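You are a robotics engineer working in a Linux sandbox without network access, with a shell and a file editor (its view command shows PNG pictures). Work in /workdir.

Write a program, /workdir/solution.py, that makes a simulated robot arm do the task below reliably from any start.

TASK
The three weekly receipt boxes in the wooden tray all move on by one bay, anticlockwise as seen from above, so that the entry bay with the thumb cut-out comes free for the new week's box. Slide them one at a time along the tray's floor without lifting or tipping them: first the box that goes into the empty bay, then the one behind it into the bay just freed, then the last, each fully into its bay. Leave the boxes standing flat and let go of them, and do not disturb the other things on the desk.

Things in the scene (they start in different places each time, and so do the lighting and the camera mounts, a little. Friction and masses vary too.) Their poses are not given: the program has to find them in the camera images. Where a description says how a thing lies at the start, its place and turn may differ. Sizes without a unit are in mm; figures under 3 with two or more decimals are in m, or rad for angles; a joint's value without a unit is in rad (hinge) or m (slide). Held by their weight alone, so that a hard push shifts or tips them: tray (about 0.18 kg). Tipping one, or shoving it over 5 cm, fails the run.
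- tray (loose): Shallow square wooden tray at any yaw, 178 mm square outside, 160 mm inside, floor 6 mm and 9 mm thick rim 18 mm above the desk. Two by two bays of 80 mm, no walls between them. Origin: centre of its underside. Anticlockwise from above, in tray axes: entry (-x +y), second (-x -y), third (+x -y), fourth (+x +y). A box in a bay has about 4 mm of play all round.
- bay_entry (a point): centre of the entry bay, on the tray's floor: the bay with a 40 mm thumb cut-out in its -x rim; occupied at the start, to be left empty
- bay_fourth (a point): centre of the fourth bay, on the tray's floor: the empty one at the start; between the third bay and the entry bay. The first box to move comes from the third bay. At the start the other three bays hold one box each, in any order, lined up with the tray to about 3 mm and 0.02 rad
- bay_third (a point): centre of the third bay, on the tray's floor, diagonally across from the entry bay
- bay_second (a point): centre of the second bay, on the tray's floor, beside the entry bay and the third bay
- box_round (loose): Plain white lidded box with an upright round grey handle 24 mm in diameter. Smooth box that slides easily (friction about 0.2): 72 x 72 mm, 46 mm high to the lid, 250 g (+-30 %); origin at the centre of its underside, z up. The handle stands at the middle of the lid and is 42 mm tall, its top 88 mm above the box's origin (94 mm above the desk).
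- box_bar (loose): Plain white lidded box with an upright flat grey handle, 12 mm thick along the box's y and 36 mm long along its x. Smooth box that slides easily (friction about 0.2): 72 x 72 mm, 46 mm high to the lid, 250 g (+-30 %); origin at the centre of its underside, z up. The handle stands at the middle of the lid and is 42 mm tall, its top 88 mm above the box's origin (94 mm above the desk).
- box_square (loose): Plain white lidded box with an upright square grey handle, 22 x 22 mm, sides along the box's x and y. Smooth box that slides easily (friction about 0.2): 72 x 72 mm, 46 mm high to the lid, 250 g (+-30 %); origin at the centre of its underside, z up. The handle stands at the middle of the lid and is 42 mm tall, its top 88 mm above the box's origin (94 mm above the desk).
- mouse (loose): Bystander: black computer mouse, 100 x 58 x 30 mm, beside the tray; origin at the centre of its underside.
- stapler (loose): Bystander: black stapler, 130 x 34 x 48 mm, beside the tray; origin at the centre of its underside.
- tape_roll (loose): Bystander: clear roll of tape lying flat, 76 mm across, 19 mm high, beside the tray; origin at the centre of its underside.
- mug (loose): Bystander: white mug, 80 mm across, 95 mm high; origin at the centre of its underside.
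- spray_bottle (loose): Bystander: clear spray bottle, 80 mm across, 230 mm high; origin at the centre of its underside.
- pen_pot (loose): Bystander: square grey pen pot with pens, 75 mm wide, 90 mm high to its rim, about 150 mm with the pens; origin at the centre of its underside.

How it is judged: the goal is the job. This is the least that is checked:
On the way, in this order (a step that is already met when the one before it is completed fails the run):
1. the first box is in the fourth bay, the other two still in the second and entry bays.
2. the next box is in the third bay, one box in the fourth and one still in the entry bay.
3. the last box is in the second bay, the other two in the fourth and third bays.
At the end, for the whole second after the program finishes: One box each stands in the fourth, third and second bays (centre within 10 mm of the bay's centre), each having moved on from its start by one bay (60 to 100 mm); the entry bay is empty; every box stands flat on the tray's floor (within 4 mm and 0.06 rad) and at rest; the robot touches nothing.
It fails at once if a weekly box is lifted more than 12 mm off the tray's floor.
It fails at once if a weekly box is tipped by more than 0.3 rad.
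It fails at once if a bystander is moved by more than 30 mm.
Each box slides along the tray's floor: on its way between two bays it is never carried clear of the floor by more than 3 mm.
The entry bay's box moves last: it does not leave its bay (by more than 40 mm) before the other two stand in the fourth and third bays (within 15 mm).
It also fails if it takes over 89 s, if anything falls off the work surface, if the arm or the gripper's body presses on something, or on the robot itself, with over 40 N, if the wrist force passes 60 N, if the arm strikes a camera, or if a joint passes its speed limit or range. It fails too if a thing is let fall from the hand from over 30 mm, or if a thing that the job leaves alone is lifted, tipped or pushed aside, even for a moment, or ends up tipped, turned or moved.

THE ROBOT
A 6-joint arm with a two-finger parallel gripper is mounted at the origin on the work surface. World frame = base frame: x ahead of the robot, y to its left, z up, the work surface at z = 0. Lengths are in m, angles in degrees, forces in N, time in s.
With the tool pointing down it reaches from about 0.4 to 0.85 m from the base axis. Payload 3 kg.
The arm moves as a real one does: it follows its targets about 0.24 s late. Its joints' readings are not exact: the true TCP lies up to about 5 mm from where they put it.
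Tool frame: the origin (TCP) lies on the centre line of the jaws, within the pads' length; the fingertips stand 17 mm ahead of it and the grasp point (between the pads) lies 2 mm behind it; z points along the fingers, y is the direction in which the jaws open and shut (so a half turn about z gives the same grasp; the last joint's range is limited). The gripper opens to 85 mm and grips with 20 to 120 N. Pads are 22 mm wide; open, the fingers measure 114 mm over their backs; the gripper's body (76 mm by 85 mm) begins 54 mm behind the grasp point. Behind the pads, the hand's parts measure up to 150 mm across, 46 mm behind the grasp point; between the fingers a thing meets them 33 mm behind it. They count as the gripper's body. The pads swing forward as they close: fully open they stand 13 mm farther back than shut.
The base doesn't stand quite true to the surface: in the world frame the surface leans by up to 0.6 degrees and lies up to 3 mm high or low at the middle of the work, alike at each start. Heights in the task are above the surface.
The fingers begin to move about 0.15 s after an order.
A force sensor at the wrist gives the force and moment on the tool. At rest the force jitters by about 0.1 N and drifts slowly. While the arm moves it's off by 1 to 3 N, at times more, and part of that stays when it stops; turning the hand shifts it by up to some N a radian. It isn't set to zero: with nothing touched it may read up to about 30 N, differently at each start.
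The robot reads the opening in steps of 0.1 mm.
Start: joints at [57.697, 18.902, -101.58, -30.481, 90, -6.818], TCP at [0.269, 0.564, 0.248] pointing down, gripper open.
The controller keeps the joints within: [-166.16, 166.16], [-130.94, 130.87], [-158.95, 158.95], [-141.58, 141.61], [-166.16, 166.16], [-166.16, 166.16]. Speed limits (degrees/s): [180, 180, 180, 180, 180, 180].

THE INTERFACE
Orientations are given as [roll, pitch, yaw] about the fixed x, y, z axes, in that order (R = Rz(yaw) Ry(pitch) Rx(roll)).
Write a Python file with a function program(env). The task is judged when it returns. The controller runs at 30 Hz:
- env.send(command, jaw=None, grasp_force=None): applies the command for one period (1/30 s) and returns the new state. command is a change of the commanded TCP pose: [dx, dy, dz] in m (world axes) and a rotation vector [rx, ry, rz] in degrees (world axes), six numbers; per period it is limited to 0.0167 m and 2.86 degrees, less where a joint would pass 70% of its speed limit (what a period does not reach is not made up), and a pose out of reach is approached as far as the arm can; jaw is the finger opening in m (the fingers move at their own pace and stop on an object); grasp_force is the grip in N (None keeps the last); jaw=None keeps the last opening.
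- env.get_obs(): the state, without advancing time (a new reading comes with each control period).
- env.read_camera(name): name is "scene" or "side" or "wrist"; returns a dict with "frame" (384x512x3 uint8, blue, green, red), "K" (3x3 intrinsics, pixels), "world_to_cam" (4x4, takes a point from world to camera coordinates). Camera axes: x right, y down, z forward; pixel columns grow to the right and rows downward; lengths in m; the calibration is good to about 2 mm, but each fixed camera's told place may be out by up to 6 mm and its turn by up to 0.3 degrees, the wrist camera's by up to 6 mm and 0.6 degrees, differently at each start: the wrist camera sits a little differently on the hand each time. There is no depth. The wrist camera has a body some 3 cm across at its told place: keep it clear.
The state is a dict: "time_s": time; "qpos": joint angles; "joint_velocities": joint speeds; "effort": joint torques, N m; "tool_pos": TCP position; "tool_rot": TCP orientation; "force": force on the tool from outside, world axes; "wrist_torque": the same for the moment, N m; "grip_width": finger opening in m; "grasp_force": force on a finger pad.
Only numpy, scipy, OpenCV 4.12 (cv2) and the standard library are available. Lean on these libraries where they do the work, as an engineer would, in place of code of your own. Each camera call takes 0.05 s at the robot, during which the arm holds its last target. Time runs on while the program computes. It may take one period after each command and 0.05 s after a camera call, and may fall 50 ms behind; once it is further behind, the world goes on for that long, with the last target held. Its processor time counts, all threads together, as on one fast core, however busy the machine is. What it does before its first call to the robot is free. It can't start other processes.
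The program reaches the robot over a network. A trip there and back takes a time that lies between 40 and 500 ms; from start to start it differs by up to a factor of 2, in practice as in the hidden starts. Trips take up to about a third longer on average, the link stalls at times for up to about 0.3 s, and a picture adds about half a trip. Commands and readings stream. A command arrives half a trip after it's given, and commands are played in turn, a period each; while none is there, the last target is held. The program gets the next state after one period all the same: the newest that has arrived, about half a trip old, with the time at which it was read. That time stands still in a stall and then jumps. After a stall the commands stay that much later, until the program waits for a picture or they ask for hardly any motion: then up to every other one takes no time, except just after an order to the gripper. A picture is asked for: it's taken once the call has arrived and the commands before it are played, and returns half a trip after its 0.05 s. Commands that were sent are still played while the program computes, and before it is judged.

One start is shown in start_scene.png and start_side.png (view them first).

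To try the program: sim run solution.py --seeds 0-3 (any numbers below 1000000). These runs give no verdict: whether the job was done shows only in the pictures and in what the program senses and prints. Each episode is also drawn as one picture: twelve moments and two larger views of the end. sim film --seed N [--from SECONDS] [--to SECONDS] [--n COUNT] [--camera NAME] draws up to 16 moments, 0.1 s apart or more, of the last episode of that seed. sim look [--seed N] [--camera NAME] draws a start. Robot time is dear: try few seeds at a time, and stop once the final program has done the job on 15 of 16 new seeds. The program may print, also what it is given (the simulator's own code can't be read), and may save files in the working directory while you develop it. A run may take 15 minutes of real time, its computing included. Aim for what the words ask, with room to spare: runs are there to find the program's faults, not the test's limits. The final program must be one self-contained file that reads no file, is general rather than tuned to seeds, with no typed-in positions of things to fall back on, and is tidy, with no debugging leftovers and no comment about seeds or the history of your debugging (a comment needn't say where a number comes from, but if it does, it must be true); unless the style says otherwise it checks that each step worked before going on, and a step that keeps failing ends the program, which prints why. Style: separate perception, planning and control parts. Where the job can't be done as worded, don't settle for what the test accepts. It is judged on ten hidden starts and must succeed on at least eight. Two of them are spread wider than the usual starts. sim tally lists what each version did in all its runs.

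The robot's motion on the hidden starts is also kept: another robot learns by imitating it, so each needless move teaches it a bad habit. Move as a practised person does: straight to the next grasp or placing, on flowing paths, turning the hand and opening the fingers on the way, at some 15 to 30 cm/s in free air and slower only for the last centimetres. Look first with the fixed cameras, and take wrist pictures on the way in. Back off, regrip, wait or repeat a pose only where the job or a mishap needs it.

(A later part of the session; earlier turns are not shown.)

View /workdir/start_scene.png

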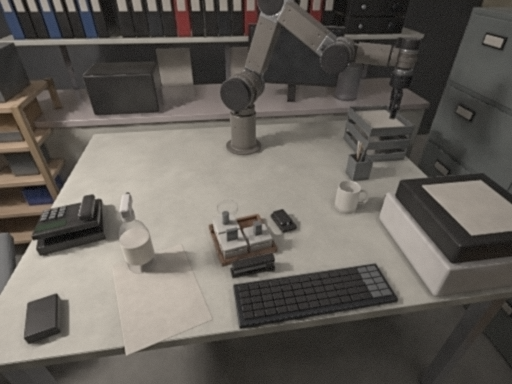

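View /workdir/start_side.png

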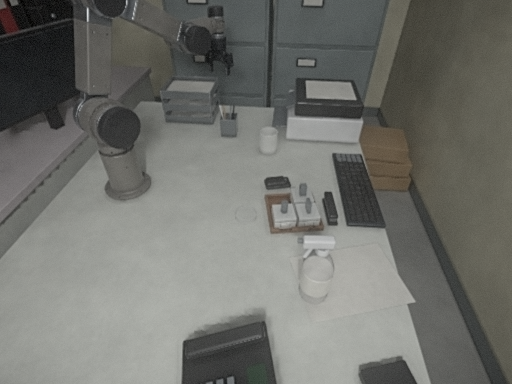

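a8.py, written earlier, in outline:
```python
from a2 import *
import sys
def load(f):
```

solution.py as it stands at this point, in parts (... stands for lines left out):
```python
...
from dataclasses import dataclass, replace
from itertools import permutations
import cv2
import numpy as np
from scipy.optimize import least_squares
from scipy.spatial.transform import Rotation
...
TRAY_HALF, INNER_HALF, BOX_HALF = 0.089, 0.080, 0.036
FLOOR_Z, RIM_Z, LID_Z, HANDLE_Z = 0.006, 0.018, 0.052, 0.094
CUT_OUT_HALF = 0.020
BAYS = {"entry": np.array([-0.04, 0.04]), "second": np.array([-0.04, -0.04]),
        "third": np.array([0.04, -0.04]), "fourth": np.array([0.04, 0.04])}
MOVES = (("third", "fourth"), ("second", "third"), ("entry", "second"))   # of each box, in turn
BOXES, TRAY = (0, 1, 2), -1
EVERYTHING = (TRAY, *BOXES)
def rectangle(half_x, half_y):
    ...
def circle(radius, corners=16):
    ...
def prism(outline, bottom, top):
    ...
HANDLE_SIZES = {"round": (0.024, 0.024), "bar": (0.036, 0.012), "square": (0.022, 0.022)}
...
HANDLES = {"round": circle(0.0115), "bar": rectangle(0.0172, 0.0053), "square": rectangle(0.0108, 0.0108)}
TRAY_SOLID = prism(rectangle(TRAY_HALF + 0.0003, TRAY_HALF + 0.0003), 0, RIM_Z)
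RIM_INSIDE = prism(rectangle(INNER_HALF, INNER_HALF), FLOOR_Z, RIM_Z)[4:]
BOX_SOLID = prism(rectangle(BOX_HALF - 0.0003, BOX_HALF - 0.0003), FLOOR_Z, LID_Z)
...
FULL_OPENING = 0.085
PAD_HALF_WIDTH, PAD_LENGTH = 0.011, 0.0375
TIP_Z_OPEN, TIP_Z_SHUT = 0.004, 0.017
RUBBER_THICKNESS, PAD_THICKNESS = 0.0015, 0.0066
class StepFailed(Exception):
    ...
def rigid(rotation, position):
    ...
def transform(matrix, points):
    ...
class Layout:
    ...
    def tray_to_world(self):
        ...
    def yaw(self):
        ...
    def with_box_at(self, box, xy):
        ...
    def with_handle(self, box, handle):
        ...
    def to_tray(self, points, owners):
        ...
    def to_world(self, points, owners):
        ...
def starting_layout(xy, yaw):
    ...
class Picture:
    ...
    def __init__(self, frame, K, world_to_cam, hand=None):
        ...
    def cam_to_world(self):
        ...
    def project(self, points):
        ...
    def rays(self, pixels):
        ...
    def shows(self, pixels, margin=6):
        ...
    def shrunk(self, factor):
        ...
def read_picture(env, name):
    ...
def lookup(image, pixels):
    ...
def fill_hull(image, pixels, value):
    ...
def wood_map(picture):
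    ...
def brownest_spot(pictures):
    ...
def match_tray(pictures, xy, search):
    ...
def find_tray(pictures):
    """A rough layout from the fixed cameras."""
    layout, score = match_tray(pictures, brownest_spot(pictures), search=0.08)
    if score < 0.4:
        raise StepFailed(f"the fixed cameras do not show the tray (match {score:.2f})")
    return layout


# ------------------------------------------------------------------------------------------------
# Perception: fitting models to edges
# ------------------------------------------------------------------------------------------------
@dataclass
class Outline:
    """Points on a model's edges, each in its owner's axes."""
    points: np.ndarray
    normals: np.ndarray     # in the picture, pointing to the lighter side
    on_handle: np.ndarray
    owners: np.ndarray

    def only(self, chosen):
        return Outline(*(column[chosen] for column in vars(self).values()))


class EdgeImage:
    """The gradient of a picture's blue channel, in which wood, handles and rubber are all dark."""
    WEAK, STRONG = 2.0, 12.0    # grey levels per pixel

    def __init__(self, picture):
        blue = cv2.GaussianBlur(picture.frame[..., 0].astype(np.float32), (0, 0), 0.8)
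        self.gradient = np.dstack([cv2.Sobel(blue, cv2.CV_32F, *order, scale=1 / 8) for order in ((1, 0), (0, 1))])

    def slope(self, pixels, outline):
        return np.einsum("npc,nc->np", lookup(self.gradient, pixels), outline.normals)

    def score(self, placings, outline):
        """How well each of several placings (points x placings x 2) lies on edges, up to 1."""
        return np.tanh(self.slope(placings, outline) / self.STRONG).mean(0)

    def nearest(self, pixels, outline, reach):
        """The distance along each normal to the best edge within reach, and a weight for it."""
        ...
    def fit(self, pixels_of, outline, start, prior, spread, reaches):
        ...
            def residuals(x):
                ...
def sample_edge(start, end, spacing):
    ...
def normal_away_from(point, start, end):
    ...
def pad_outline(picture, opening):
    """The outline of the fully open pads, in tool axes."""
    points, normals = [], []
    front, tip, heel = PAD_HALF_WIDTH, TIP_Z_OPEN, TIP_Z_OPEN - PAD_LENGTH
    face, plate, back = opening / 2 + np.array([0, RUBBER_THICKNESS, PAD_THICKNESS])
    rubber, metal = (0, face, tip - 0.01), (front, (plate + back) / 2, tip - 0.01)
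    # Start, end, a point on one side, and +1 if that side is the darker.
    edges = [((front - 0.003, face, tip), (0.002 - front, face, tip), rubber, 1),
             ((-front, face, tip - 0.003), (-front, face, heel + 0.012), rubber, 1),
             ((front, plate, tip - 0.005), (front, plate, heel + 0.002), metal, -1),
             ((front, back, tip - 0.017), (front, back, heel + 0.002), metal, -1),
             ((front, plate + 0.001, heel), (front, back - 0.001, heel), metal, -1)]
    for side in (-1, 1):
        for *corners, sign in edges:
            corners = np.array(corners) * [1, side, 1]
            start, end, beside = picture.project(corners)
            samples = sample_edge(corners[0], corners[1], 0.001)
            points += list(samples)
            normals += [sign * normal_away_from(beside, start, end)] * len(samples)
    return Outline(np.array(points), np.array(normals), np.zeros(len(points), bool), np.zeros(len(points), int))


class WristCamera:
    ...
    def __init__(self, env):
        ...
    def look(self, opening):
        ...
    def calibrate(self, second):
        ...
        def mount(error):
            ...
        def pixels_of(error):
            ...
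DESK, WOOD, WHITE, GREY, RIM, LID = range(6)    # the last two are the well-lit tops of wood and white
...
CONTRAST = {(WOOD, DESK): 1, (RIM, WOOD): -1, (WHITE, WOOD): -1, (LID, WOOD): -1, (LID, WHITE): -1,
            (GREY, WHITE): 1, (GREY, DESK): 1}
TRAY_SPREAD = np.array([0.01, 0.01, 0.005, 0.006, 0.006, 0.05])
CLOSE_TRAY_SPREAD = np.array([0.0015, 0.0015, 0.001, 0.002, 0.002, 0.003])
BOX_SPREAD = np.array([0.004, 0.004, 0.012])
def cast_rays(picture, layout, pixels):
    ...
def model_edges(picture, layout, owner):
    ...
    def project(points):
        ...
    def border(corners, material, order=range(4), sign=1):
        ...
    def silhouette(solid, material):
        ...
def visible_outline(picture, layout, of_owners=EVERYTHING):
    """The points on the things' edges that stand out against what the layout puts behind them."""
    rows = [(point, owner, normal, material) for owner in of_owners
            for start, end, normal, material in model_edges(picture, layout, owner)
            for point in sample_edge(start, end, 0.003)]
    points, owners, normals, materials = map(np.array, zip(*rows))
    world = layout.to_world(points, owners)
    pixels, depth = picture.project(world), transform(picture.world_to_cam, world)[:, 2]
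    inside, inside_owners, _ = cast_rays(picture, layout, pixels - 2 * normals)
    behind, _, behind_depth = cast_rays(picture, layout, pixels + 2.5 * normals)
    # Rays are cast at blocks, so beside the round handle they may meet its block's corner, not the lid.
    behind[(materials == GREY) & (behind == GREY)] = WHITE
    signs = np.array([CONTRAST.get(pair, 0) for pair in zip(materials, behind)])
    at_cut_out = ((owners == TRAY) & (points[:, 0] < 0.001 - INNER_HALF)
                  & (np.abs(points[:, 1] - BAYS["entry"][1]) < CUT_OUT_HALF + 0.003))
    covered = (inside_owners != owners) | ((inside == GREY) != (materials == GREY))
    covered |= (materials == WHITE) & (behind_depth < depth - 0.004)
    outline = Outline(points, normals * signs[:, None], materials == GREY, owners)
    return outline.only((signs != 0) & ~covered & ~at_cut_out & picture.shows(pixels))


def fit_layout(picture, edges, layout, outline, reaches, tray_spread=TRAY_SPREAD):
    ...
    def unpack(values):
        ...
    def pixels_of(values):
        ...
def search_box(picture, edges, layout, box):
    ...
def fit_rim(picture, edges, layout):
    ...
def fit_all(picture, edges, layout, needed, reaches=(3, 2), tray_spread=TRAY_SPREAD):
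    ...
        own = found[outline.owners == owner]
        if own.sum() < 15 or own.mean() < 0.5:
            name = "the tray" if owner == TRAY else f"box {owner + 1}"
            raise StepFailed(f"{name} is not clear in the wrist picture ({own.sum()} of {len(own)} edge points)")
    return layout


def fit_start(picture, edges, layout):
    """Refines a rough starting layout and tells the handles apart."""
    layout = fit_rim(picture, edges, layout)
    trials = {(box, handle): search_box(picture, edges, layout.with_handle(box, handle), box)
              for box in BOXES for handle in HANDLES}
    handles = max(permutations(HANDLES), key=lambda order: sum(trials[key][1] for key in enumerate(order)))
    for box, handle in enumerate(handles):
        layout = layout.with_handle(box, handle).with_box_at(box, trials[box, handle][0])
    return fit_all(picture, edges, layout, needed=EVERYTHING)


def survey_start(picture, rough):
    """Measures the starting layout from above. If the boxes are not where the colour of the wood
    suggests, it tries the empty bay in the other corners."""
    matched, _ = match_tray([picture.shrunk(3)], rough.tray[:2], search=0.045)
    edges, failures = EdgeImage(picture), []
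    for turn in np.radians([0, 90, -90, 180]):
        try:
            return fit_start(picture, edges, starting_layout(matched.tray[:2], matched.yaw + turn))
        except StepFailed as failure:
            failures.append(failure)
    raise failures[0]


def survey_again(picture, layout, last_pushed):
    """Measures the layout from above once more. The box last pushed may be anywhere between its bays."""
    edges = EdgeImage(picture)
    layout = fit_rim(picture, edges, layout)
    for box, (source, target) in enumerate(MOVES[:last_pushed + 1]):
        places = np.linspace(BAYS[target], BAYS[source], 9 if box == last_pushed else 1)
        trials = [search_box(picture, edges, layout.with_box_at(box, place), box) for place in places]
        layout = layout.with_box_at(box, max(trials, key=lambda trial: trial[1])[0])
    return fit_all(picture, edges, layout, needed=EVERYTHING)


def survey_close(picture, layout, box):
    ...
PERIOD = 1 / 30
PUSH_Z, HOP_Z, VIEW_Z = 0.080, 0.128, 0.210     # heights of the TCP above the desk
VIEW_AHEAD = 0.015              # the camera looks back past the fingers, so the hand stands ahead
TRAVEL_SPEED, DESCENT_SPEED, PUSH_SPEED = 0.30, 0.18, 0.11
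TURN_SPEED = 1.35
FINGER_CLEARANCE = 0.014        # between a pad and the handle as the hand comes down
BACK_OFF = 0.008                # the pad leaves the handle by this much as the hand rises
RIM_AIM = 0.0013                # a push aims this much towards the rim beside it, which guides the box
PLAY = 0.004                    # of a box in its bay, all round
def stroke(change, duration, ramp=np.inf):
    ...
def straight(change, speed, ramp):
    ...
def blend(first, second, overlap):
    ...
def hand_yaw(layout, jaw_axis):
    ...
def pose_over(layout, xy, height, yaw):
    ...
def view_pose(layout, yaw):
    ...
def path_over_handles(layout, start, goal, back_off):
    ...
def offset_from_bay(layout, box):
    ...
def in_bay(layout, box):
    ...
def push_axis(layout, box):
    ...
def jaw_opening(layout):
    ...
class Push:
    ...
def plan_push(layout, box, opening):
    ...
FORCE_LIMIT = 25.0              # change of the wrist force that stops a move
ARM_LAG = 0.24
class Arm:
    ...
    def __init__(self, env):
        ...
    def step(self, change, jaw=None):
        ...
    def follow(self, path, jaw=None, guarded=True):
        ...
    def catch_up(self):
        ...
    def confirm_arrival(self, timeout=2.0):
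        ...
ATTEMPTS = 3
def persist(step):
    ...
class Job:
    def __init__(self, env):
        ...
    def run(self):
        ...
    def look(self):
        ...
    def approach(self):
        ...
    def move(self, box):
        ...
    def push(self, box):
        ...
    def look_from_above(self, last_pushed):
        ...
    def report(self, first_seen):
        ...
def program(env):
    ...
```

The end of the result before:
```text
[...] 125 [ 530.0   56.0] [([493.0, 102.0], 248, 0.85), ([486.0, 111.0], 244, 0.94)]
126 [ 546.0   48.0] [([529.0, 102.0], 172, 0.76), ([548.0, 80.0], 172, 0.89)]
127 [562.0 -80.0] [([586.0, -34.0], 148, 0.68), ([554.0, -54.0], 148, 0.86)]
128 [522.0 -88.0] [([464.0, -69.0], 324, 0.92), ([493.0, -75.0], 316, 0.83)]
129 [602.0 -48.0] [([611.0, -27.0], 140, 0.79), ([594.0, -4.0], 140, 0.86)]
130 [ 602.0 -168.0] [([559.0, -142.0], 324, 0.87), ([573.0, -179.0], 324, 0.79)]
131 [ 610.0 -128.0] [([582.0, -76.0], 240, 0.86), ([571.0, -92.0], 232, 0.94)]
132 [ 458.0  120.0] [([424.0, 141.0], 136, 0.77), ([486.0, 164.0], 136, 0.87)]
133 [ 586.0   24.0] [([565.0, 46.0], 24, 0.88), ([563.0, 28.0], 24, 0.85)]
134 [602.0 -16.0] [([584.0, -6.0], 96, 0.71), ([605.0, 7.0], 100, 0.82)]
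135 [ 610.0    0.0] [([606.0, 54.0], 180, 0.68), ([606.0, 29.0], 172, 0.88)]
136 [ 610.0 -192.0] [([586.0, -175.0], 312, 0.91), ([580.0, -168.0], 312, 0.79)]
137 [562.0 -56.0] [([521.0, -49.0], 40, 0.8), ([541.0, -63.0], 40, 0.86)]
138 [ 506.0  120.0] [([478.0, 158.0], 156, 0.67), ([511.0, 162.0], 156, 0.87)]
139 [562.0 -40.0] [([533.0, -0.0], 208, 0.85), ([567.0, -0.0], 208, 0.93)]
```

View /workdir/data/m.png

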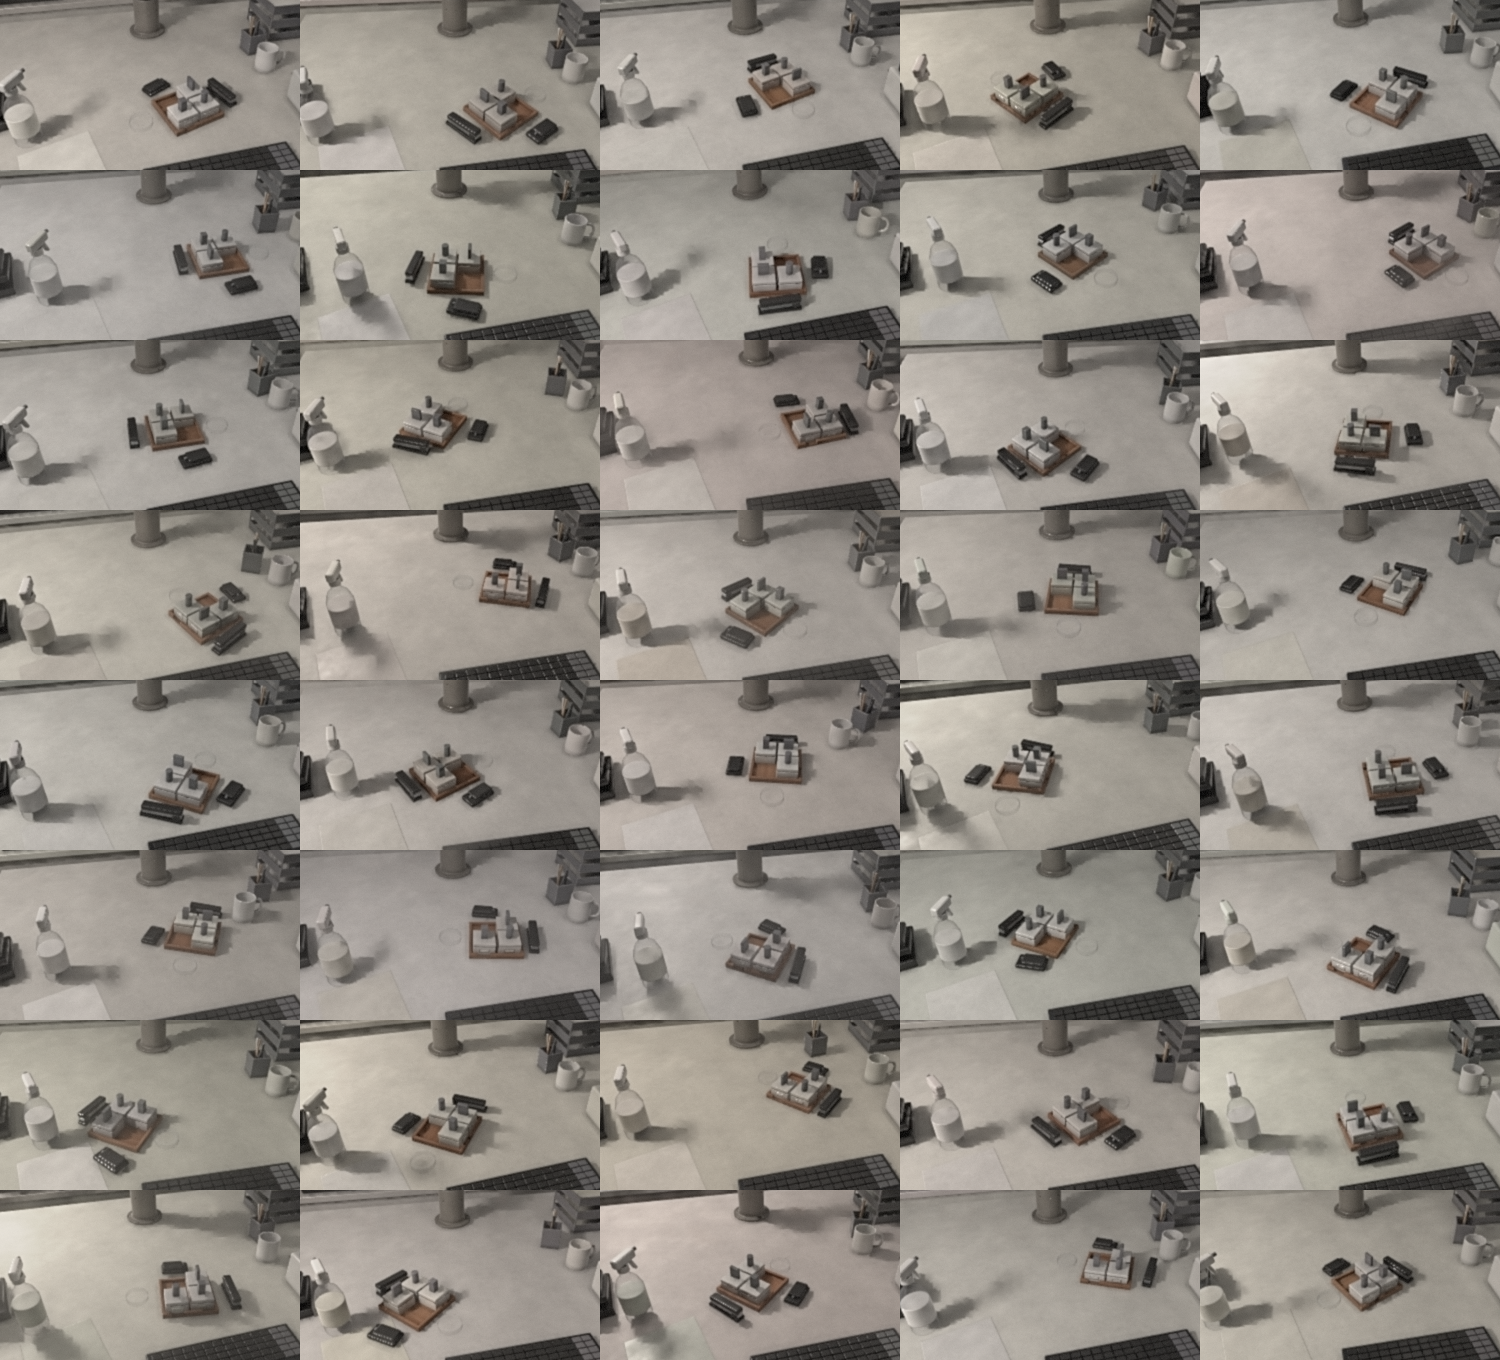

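```bash
cd /workdir; python - <<'E'
s=open('solution.py').read()
a=s.index("def survey_start"); b=s.index("def survey_again")
s=s[:a]+s[b:]
s=s.replace('''def fit_start(picture, edges, layout):
    """Refines a rough starting layout and tells the handles apart."""
    layout = fit_rim''','''def survey_start(picture, rough):
    """Measures the starting layout from above and tells the handles apart."""
    layout, score = match_tray([picture.shrunk(3)], rough.tray[:2], search=0.045)
    if score < 0.5:
        raise StepFailed(f"the wrist camera does not show the tray with one bay empty (match {score:.2f})")
    edges = EdgeImage(picture)
    layout = fit_rim''')
open('solution.py','w').write(s)
E
mkdir -p data/old; mv data/r_* data/old; cat solution.py rec.py > dev.py; sim run dev.py --seeds 130,132,125,127 | grep -v drawn; python a6.py data/r_*.pkl
```

View /workdir/data/m.png

```text
seed 130: ran (19.01 s, 0.48 s of it while the program computed)
  peaks (forces smoothed over 0.04 s; joint_speed as a share of its limit): {'wrist_N': 2.53, 'joint_speed': 0.47}
  printed:
    bar box: +1.8, -3.0 mm from the centre of the fourth bay, turned +0.4 degrees
    round box: +0.2, -1.6 mm from the centre of the third bay, turned +0.6 degrees
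    square box: +1.1, -3.2 mm from the centre of the second bay, turned +0.4 degrees
    tray: 2.1 mm and 0.0 degrees from where it was first seen
    Done: the entry bay is free.
    r_86591
seed 132: ran (17.63 s, 0.42 s of it while the program computed)
  peaks (forces smoothed over 0.04 s; joint_speed as a share of its limit): {'wrist_N': 2.37, 'joint_speed': 0.44}
  printed:
    square box: +0.2, -0.1 mm from the centre of the fourth bay, turned -0.3 degrees
    round box: +0.5, -1.7 mm from the centre of the third bay, turned +2.7 degrees
    bar box: +0.6, +0.4 mm from the centre of the second bay, turned +0.1 degrees
    tray: 0.5 mm and 0.1 degrees from where it was first seen
    Done: the entry bay is free.
    r_118377
seed 125: ran (17.66 s, 0.47 s of it while the program computed)
  peaks (forces smoothed over 0.04 s; joint_speed as a share of its limit): {'wrist_N': 1.8, 'joint_speed': 0.5}
  printed:
    square box: +1.0, +0.2 mm from the centre of the fourth bay, turned -0.2 degrees
    bar box: +2.0, -0.1 mm from the centre of the third bay, turned +0.1 degrees
    round box: -0.6, +0.0 mm from the centre of the second bay, turned +3.3 degrees
    tray: 0.1 mm and 0.0 degrees from where it was first seen
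    Done: the entry bay is free.
    r_81473
seed 127: ran (20.29 s, 0.47 s of it while the program computed)
  peaks (forces smoothed over 0.04 s; joint_speed as a share of its limit): {'wrist_N': 1.91, 'joint_speed': 0.41}
  printed:
    square box: -0.6, +0.1 mm from the centre of the fourth bay, turned -0.3 degrees
    round box: -0.2, -1.0 mm from the centre of the third bay, turned +2.4 degrees
    bar box: +0.5, +0.4 mm from the centre of the second bay, turned -0.2 degrees
    tray: 0.4 mm and 0.1 degrees from where it was first seen
    Done: the entry bay is free.
    r_102484
4 run
data/r_102484.pkl
  tray [557.3 -46.5  -2.3] [ -0.1   0.5 145.3] boxes [ 39.8 -39.7  -0.2 -41.1 -41.3   0.5 -38.9  39.9  -0.5] ('square', 'round', 'bar')
  mount [-1.1  1.2  1.6] [ 0.0 -0.3 -0.3] rough err [-4.7 17.3  2.7] score 0.90
  support 265/265 149/150 181/193 203/208
  box 0 yaw -35 rear gap at entry 11.7 side -5.6 yawerr -0.3 | tip z at contact 66.5 min 63.7 lateral 1.1..2.3 leave [ 0.0  0.0] q6 21
      to come [ 0.0  3.0] off [-1.2  0.7] dtray [-0.4  1.1  0.4] 63/64 94/108 53/58 82/84
  box 1 yaw 55 rear gap at entry 13.6 side 3.6 yawerr -1.4 | tip z at contact 64.0 min 63.7 lateral -1.2..-0.3 leave [-1.4 -5.3] q6 -63
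      to come [ 2.2  0.3] off [-1.1 -0.1] dtray [-0.9  1.0 -0.8] 96/109 28/28 86/113 0/0
  box 2 yaw -35 rear gap at entry 10.2 side 2.2 yawerr 1.1 | tip z at contact 68.2 min 66.5 lateral -2.6..-1.4 leave [-4.2 -2.3] q6 23
      to come [-0.2 -2.7] off [ 0.9  0.4] dtray [-0.4  1.0 -0.1] 86/95 0/0 12/20 146/161
  final [-0.6  0.1 -0.2 -1.0  0.5  0.4] [-0.3  2.4 -0.2] [-0.3  0.3 -0.2] 228/243 192/199 124/124 184/208
data/r_118377.pkl
  tray [452.9 137.4  -2.9] [ -0.1  -0.0 135.4] boxes [ 41.1 -39.3  -0.5 -38.9 -40.1   0.6 -40.9  41.9   0.7] ('square', 'round', 'bar')
  mount [ 2.5  0.2 -3.5] [ 0.0 -0.1 -0.1] rough err [-4.6 15.4  4.6] score 0.87
  support 251/267 136/148 138/140 178/183
  box 0 yaw -45 rear gap at entry 13.0 side -4.5 yawerr -0.3 | tip z at contact 66.0 min 63.6 lateral 2.3..2.7 leave [ 0.0  0.0] q6 53
      to come [-0.4  1.8] off [-1.3  0.5] dtray [-0.2  0.9  0.4] 77/77 107/121 48/59 64/76
  box 1 yaw 45 rear gap at entry 11.1 side 2.4 yawerr -1.1 | tip z at contact 68.0 min 63.7 lateral -1.4..0.3 leave [-3.4 -5.6] q6 -31
      to come [ 2.0  0.2] off [-0.2 -1.3] dtray [-0.5 -0.2 -0.4] 53/81 18/18 86/110 0/0
  box 2 yaw -45 rear gap at entry 9.6 side 2.2 yawerr 1.3 | tip z at contact 68.9 min 66.5 lateral -1.9..-1.2 leave [-3.1  1.2] q6 52
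      to come [-0.1 -1.9] off [ 0.4  0.0] dtray [-0.3  0.7  0.3] 83/93 0/0 13/21 147/162
  final [ 0.2 -0.1  0.5 -1.7  0.6  0.4] [-0.3  2.7  0.1] [-0.4  0.3  0.0] 230/234 176/180 125/125 185/208
data/r_81473.pkl
  tray [474.2  77.1  -2.1] [   0.3    0.0  245.9] boxes [ 39.5 -39.2  -0.5 -40.0 -41.1   0.5 -41.1  41.0   0.3] ('square', 'bar', 'round')
  mount [ 2.3 -0.3 -2.0] [-0.0 -0.1  0.0] rough err [-8.1 14.5  2.1] score 0.92
  support 211/264 135/139 201/208 167/193
  box 0 yaw 66 rear gap at entry 9.4 side -3.0 yawerr 0.0 | tip z at contact 68.5 min 66.4 lateral -0.1..0.9 leave [ 0.0  0.0] q6 -72
      to come [ 0.3  2.2] off [ 1.2  0.5] dtray [ 0.1  1.2 -0.4] 75/75 140/147 40/57 67/68
  box 1 yaw -24 rear gap at entry 11.5 side 5.4 yawerr 0.9 | tip z at contact 67.4 min 64.0 lateral -1.8..-0.9 leave [ 1.6 -5.1] q6 22
      to come [ 2.4  0.0] off [ 1.6  0.3] dtray [ 0.2  2.0 -0.2] 81/81 79/79 109/121 57/61
  box 2 yaw 66 rear gap at entry 13.5 side 5.5 yawerr -1.5 | tip z at contact 66.9 min 63.9 lateral -1.5..0.1 leave [-3.9  0.8] q6 -58
      to come [ 0.3 -2.1] off [-0.8 -1.3] dtray [ 1.1  0.8  0.3] 64/99 0/0 33/33 68/111
  final [ 1.0  0.2  2.0 -0.1 -0.6  0.0] [-0.2  0.1  3.3] [-0.0  0.1 -0.5] 220/233 157/176 141/145 146/166
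data/r_86591.pkl
  tray [ 570.2 -161.3   -3.5] [ -0.1   0.4 327.1] boxes [ 41.2 -38.4   0.2 -39.9 -39.3   0.0 -39.9  40.8  -0.1] ('bar', 'round', 'square')
  mount [ 5.1  2.6 -0.1] [ 0.1 -0.0 -0.2] rough err [-6.2  6.5 -3.1] score 0.87
  support 160/270 215/231 138/160 146/180
  box 0 yaw -33 rear gap at entry 12.8 side 3.1 yawerr -0.2 | tip z at contact 65.5 min 65.5 lateral -1.6..1.1 leave [ 0.0  0.0] q6 13
      to come [ 0.1  1.7] off [ 1.6 -2.1] dtray [ 1.5  1.9  1.8] 72/79 115/139 0/0 33/34
  box 1 yaw 57 rear gap at entry 12.2 side 2.5 yawerr -0.8 | tip z at contact 67.7 min 66.3 lateral -0.8..0.1 leave [-0.1 -4.4] q6 -84
      to come [ 2.5 -0.3] off [-0.5 -3.2] dtray [ 1.6  1.6 -0.1] 92/95 50/92 72/95 57/103
  box 2 yaw -33 rear gap at entry 9.0 side 3.5 yawerr 0.8 | tip z at contact 66.2 min 62.8 lateral -2.2..-1.2 leave [-6.1 -0.7] q6 6
      to come [ 0.1 -2.4] off [ 0.6 -3.4] dtray [ 1.7  3.1  0.3] 40/69 44/72 14/58 102/117
  final [ 1.8 -3.0  0.2 -1.6  1.1 -3.2] [ 0.4  0.6  0.4] [ 1.2  1.8  0.5] 204/246 182/206 119/207 128/141
[ 2.2  0.9 -1.0] [ 2.2  1.1  1.9]
```

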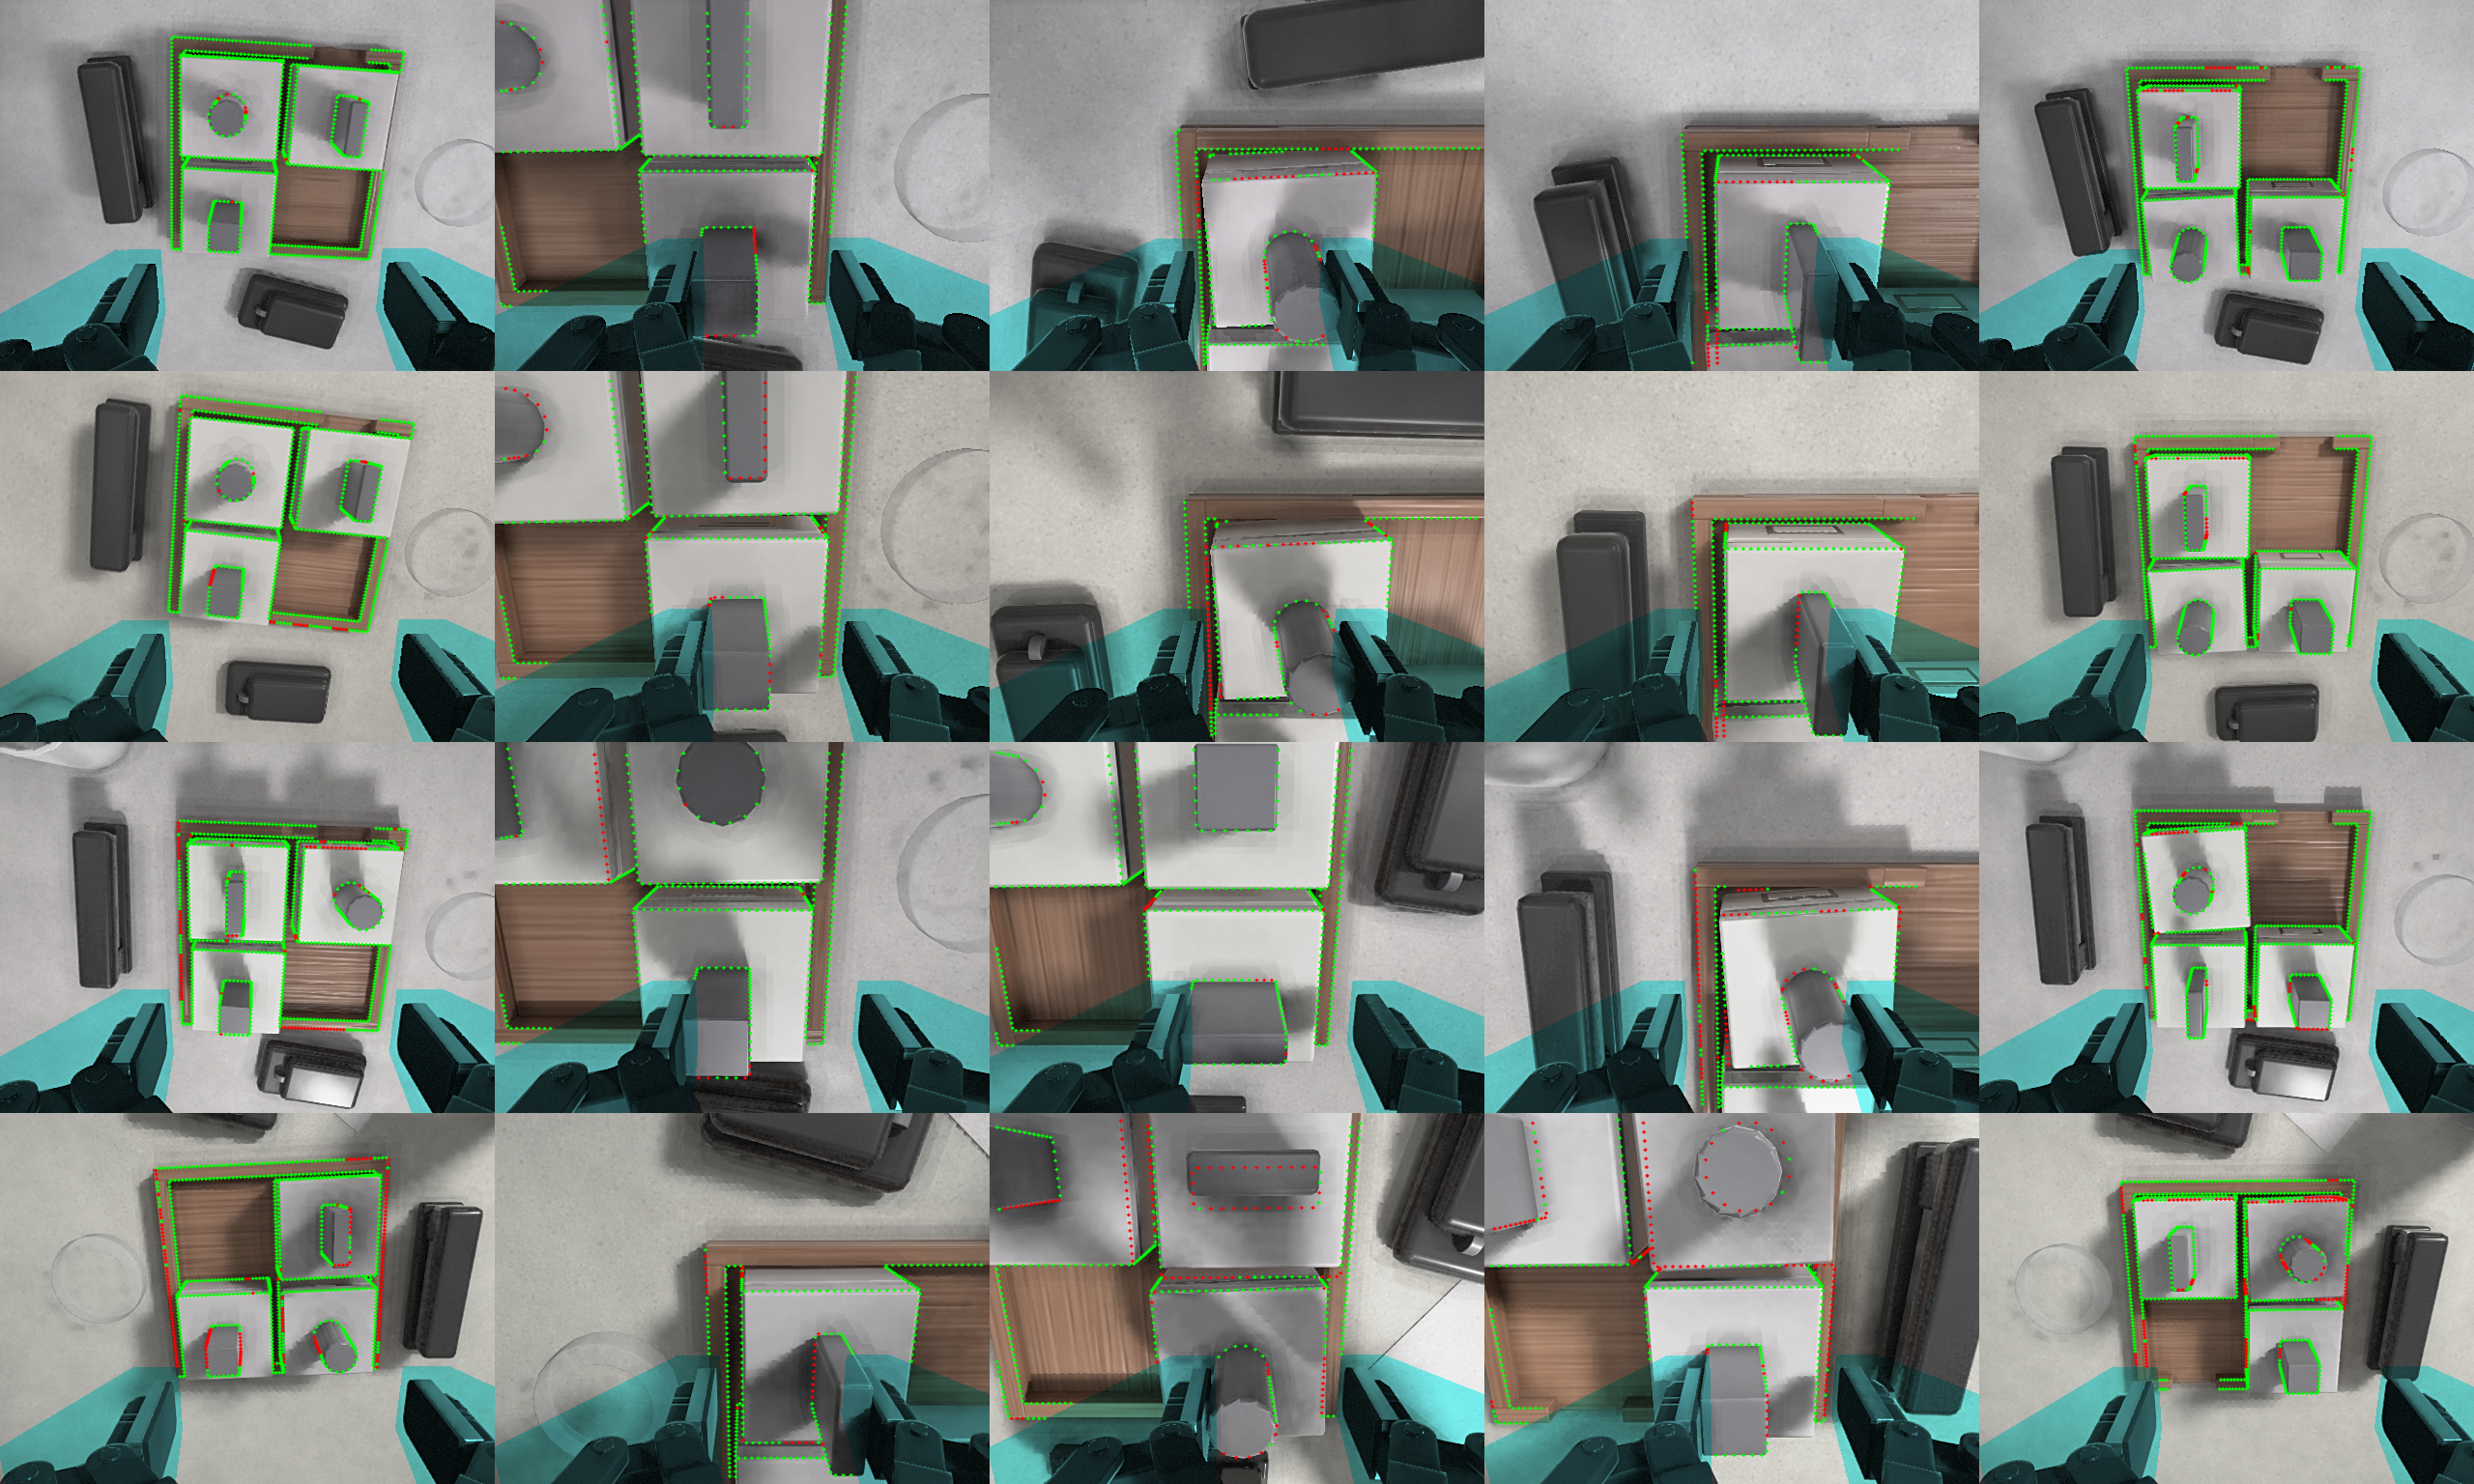

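```bash
cd /workdir; cat > a11.py <<'E'
import sys; sys.argv=sys.argv[:1]
from a8 import *
r,pics,ends=load('data/r_86591.pkl'); p=pics[0]; ed=EdgeImage(p)
m,sc=match_tray([p.shrunk(3)],r.tray[:2],.045); show(m); L1=fit_rim(p,ed,m); show(L1); L=survey_start(p,r); show(L)
a=draw(p,L,4)[100:1200,560:1700]; b=cv2.resize(p.frame,None,fx=4,fy=4,interpolation=cv2.INTER_CUBIC)[100:1200,560:1700]
c=cv2.resize(load('data/r_81473.pkl')[1][1].frame[:110,180:294],(570,550),interpolation=cv2.INTER_CUBIC); d=cv2.resize(pics[3].frame[5:115,205:319],(570,550),interpolation=cv2.INTER_CUBIC)
cv2.imwrite('data/m.png',np.hstack([a,b,np.vstack([c,d])]))
E
python a11.py
```

View /workdir/data/m.png

```text
  tray [ 572.2 -160.4    0.0] [   0.0    0.0  328.0] boxes [ 40.0 -40.0   0.0 -40.0 -40.0   0.0 -40.0  40.0   0.0] ('square', 'square', 'square')
  tray [ 570.7 -160.8   -7.2] [   0.0    0.1  327.1] boxes [ 40.0 -40.0   0.0 -40.0 -40.0   0.0 -40.0  40.0   0.0] ('square', 'square', 'square')
  tray [ 570.2 -161.3   -3.5] [ -0.1   0.4 327.1] boxes [ 41.2 -38.4   0.2 -39.9 -39.3   0.0 -39.9  40.8  -0.1] ('bar', 'round', 'square')
```

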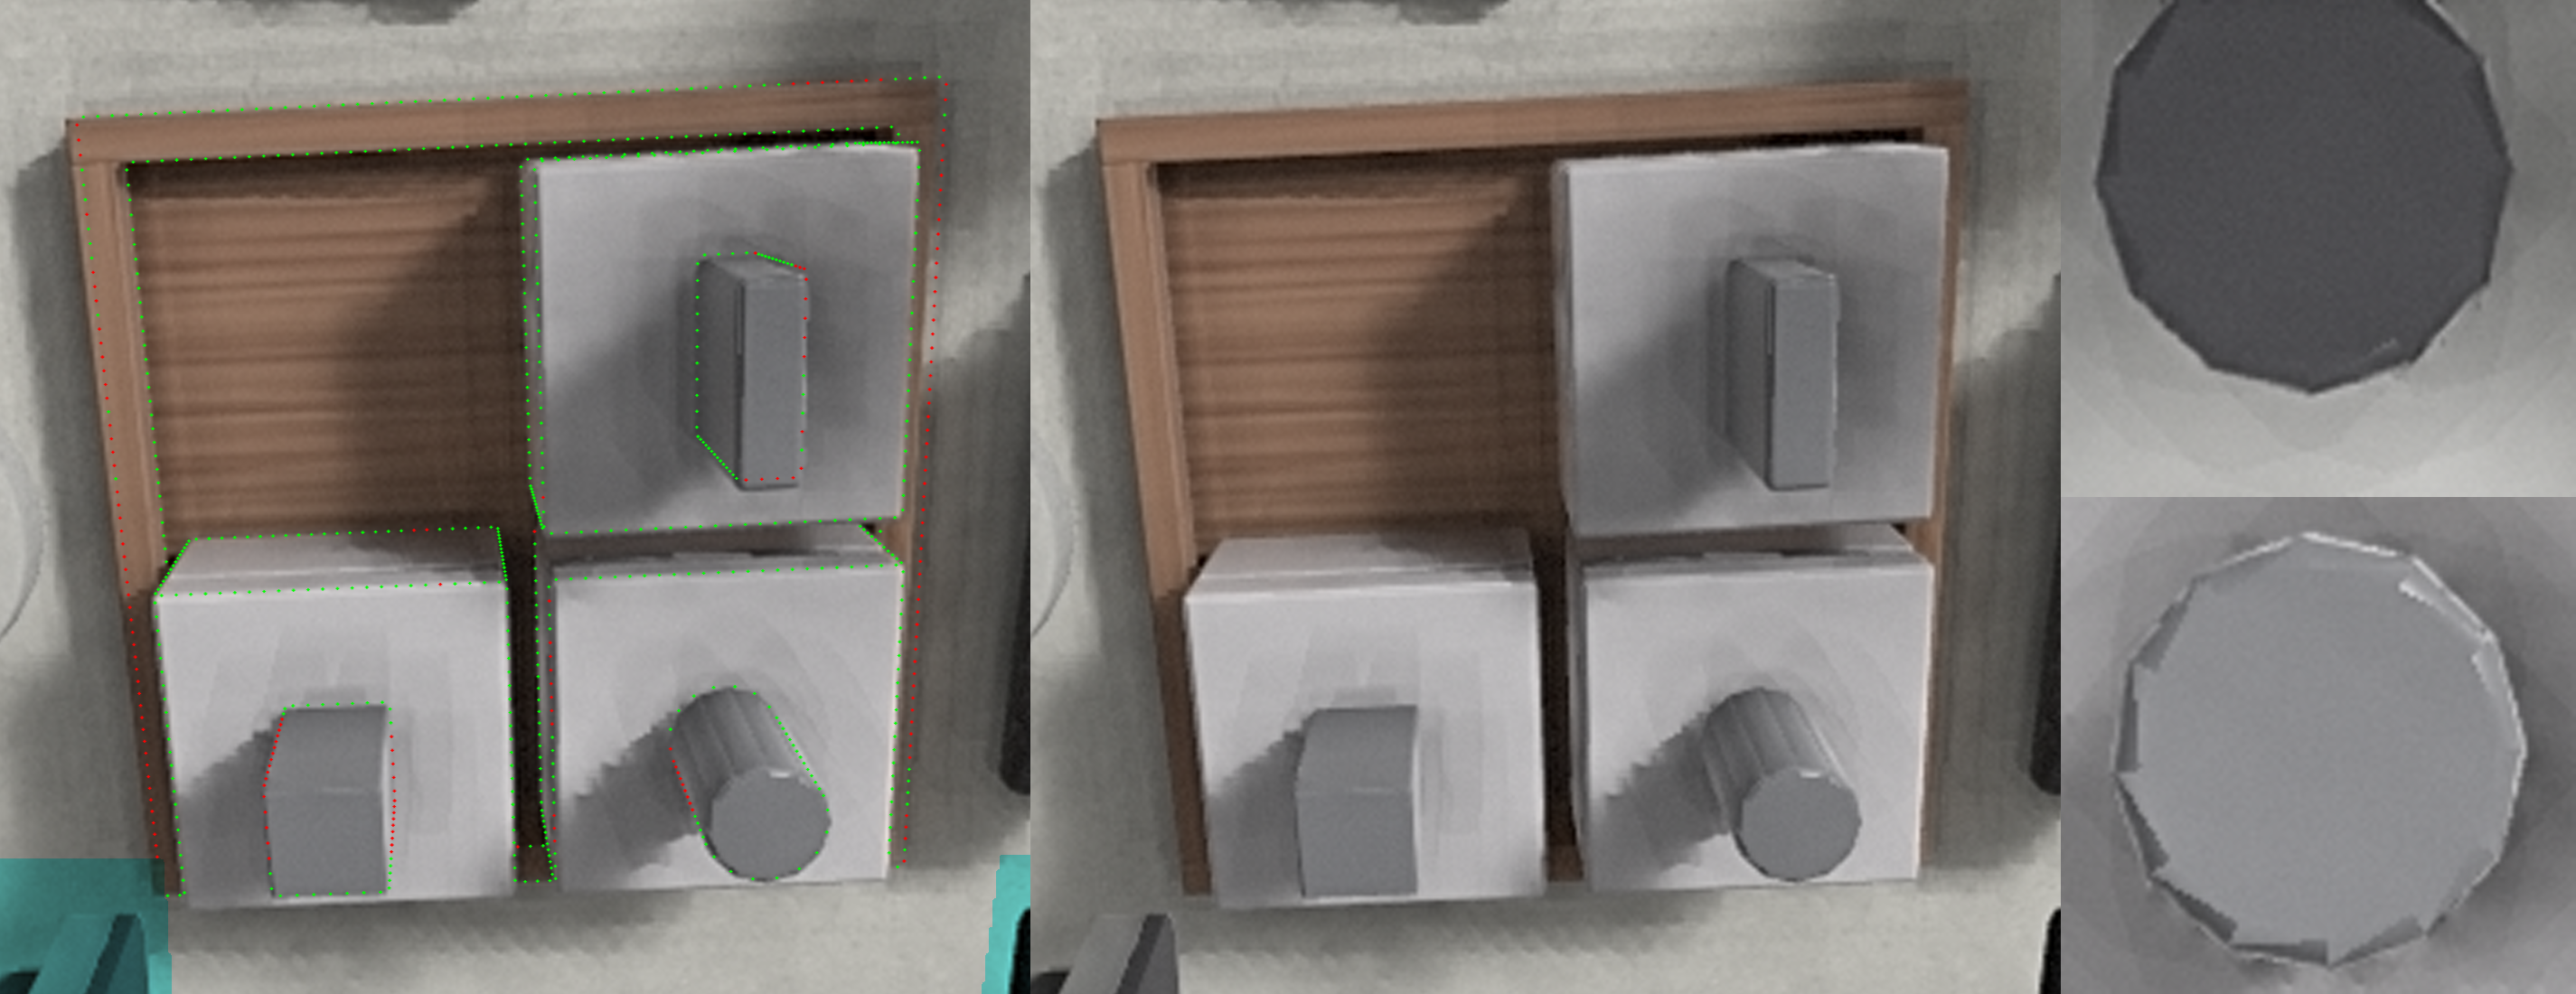

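```bash
cd /workdir; python - <<'E'
s=open('solution.py').read()
def rep(a,b):
    global s
    assert a in s,a
    s=s.replace(a,b)
a=s.index("class EdgeImage:"); b=s.index("    def score(")
s=s[:a]+'''def gradient(image):
    image = cv2.GaussianBlur(image, (0, 0), 0.8)
    return np.dstack([cv2.Sobel(image, cv2.CV_32F, *order, scale=1 / 8) for order in ((1, 0), (0, 1))])


MIX=1
class EdgeImage:
    """A picture's gradients: one of brightness, and one of a mix of colours in which sunlit wood
    is still darker than a grey surface in shadow."""
    WEAK, STRONG = 2.0, 12.0    # grey levels per pixel

    def __init__(self, picture):
        blue, green, red = cv2.split(picture.frame.astype(np.float32))
        self.gradients = np.dstack([gradient(green), gradient(blue + MIX * (blue - red))])

    def slope(self, pixels, outline):
        wood = outline.by_wood[:, None]
        return np.einsum("npc,nc->np", lookup(self.gradients, pixels),
                         np.c_[outline.normals * ~wood, outline.normals * wood])

'''+s[b:]
rep("    on_handle: np.ndarray\n","    by_wood: np.ndarray     # whether the edge has wood on one side and grey or white on the other\n    on_handle: np.ndarray\n")
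rep('''    return Outline(np.array(points), np.array(normals), np.zeros(len(points), bool), np.zeros(len(points), int))''','''    none = np.zeros(len(points), bool)
    return Outline(np.array(points), np.array(normals), by_wood=none, on_handle=none, owners=none)''')
rep('''    outline = Outline(points, normals * signs[:, None], ''','''    # Where the rim's inner wall shows, it may be lit either more or less than the rim's top.
    by_inner_wall = (materials == RIM) & (behind_depth < depth + 0.008)
    by_wood = (materials == WOOD) | ((behind == WOOD) & (materials != RIM))
    outline = Outline(points, normals * signs[:, None], by_wood, ''')
rep("~covered & ~at_cut_out &","~(covered | at_cut_out | by_inner_wall) &")
rep('''    by_inner_wall = (materials == RIM) & (behind_depth < depth + 0.008)''','''    eye = transform(np.linalg.inv(layout.tray_to_world), picture.cam_to_world[:3, 3])
    by_inner_wall = (materials == RIM) & np.all(eye[:2] * points[:, :2] < INNER_HALF ** 2, axis=1, where=np.abs(points[:, :2]) > INNER_HALF - 1e-4)''')
open('solution.py','w').write(s)
E
cp data/old/r_* data/; sed -i 's/^D=/np.set_printoptions(linewidth=220)\nD=/' a8.py; python a8.py 1 2
```

```text
MIX 1.0
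 start [ 0.0  0.4 -0.8 -1.3  1.3 -0.0] fin [-0.5  0.2 -0.1 -0.9  0.6  0.4] close-fin [-0.4  0.5 -0.7  0.8  0.3  0.1] tray [-0.5  0.4] [ 0.9  0.9  0.8  0.9  0.9]
 start [ 0.1  1.2  0.8 -0.3 -0.9  0.0] fin [ 0.3  1.7  2.9  2.0  0.9  1.2] close-fin [ 0.3  0.2 -0.0  0.6  0.3 -0.2] tray [-0.2  0.5] [ 0.9  0.9  0.7  0.8  0.9]
 start [ 1.1  0.7  1.1 -0.1 -1.0  1.9] fin [ 0.2 -0.0  0.6 -1.5  0.5  0.6] close-fin [-1.1  0.3 -0.8  0.3 -0.2 -0.0] tray [-0.3  0.3] [ 0.9  0.9  0.8  0.9  0.9]
 start [ 0.8  1.4 -2.2 -0.1 -2.0  1.4] fin [ 0.9 -0.2 -0.2  1.7  2.1 -0.2] close-fin [-0.4  0.2 -0.2 -0.2 -0.0  0.1] tray [-1.0  1.2] [ 0.9  0.8  0.9  0.9  0.8]
 start [ 1.6  0.1  1.5  0.4 -0.1  1.6] fin [-0.5  1.3  2.4  4.3 -2.9  1.3] close-fin [ 0.1 -0.4 -0.1  0.1  0.2 -0.1] tray [-0.1  0.3] [ 0.9  0.9  0.9  0.8  0.9]
 start [ 2.3 -0.3  0.3 -1.8 -1.2  1.1] fin [-1.4  0.0  2.6  1.0  2.5 -0.0] close-fin [-0.8 -0.2 -0.2 -0.5  0.5 -0.6] tray [-1.7  2.2] [ 0.8  0.7  0.9  0.9  0.7]
 start [ 0.1 -0.1  0.3 -1.3 -0.7  1.2] fin [-2.1  0.7  1.4 -0.1  2.1  0.4] close-fin [-0.4 -0.2 -0.8  0.4 -0.4 -0.1] tray [ 0.1  0.0] [ 0.9  0.9  0.8  0.9  0.9]
 start [-0.3  0.6 -0.6 -1.1 -0.9  1.1] fin [ 1.1  0.2  2.0 -0.2 -0.6  0.1] close-fin [ 0.3  0.2 -0.3  0.3  0.0  2.4] tray [-0.0  0.1] [ 0.8  1.0  0.9  0.8  0.9]
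 start [ 1.4 -0.3  0.4 -1.3  0.3 -1.3] fin [ 1.8 -3.1 -0.0 -1.5  1.3 -3.5] close-fin [-0.2  0.7 -0.1 -1.3 -0.6  0.9] tray [ 0.1  0.2] [ 0.7  0.8  0.8  0.8  0.5]
 start [ 1.1 -0.0 -2.1 -0.1 -1.7 -0.5] fin [ 0.3 -0.1 -1.6  2.6  1.3 -0.5] close-fin [-0.9  0.1 -0.2  0.0  0.3  0.2] tray [-1.0  1.1] [ 0.8  0.9  0.9  0.9  0.9]
 start [ 1.5  0.8 -0.5  0.5 -0.1  1.0] fin [ 0.2  1.3  1.4  2.0 -0.2  1.1] close-fin [-0.1  0.5 -0.1  0.6  0.4 -0.2] tray [-0.3  0.6] [ 0.8  0.8  0.8  0.9  0.8]
 start [-0.5 -1.0 -1.3  0.8 -0.0  0.8] fin [-2.2 -0.0  1.2  1.9  1.1 -0.2] close-fin [ 0.8  0.7  0.0 -0.5  0.4 -1.0] tray [-0.1  0.3] [ 0.9  0.8  0.9  0.8  1.0]
0.5496329498790057 2.4001167294494876
MIX 2.0
 start [-0.0  0.4 -0.9 -1.3  1.3 -0.0] fin [-0.4  0.2 -0.1 -0.9  0.6  0.4] close-fin [-0.5  0.5 -0.7  0.8  0.3  0.1] tray [-0.4  0.4] [ 0.9  0.9  0.8  0.9  0.9]
 start [ 0.1  1.1  0.8 -0.3 -0.9  0.0] fin [ 0.4  1.7  2.9  1.9  0.9  1.2] close-fin [ 0.3  0.2 -0.0  0.6  0.2 -0.2] tray [-0.2  0.5] [ 0.9  0.9  0.7  0.9  0.9]
 start [ 1.1  0.7  1.0 -0.2 -1.1  1.9] fin [ 0.2 -0.1  0.5 -1.6  0.5  0.5] close-fin [-1.0  0.4 -0.7  0.2 -0.1 -0.0] tray [-0.3  0.3] [ 0.9  0.9  0.8  0.9  0.9]
 start [ 0.8  1.5 -2.2 -0.0 -2.0  1.4] fin [ 0.9 -0.2 -0.2  1.7  2.2 -0.2] close-fin [-0.5  0.3 -0.2 -0.2 -0.0  0.1] tray [-1.0  1.1] [ 0.9  0.8  0.9  0.9  0.8]
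 start [ 1.5  0.1  1.5  0.4 -0.1  1.6] fin [-0.5  1.2  2.4  4.3 -2.9  1.3] close-fin [ 0.1 -0.3 -0.1  0.2  0.2 -0.1] tray [-0.1  0.3] [ 0.9  0.9  0.9  0.8  0.9]
 start [ 2.3 -0.2  0.3 -1.6 -1.3  1.2] fin [-1.5  0.1  2.6  1.1  2.5  0.0] close-fin [-0.7 -0.1 -0.3 -0.9  0.5 -0.6] tray [-1.7  2.1] [ 0.8  0.7  0.8  0.9  0.7]
 start [ 0.1 -0.1  0.3 -1.4 -0.7  1.2] fin [-2.0  0.7  1.4 -0.1  2.1  0.4] close-fin [-0.5 -0.3 -0.8  0.5 -0.3 -0.1] tray [ 0.1  0.0] [ 0.9  0.9  0.8  0.9  0.9]
 start [-0.3  0.8 -0.7 -1.0 -0.9  1.2] fin [ 1.1  0.2  2.0 -0.2 -0.6  0.1] close-fin [ 0.3  0.3 -0.3  0.4  0.1 -0.2] tray [ 0.1  0.1] [ 0.9  1.0  0.8  0.8  0.9]
 start [ 1.6 -0.3  0.6 -1.3  0.7 -1.4] fin [ 1.8 -3.0  0.3 -1.5  1.5 -3.5] close-fin [-0.1  0.6 -0.3 -1.3 -0.4  0.8] tray [ 0.0  0.2] [ 0.8  0.8  0.8  0.9  0.5]
 start [ 1.1  0.0 -2.1 -0.0 -1.7 -0.5] fin [ 0.4 -0.2 -1.5  2.6  1.3 -0.5] close-fin [-1.0  0.2 -0.2  0.1  0.3  0.2] tray [-1.1  1.1] [ 0.8  0.9  0.9  0.9  0.9]
 start [ 1.5  0.8 -0.5  0.5 -0.1  1.0] fin [ 0.2  1.3  1.4  2.0 -0.3  1.0] close-fin [-0.1  0.5 -0.1  0.7  0.5 -0.2] tray [-0.3  0.5] [ 0.8  0.8  0.8  0.9  0.8]
 start [-0.5 -1.0 -1.4  0.9 -0.0  1.0] fin [-2.2 -0.5  1.4  1.4  1.3 -0.8] close-fin [ 0.6  1.2 -0.2 -0.1  0.3 -0.3] tray [ 0.4  0.4] [ 0.9  0.8  0.9  0.8  1.0]
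0.4687904954344606 1.2975139808355656
```

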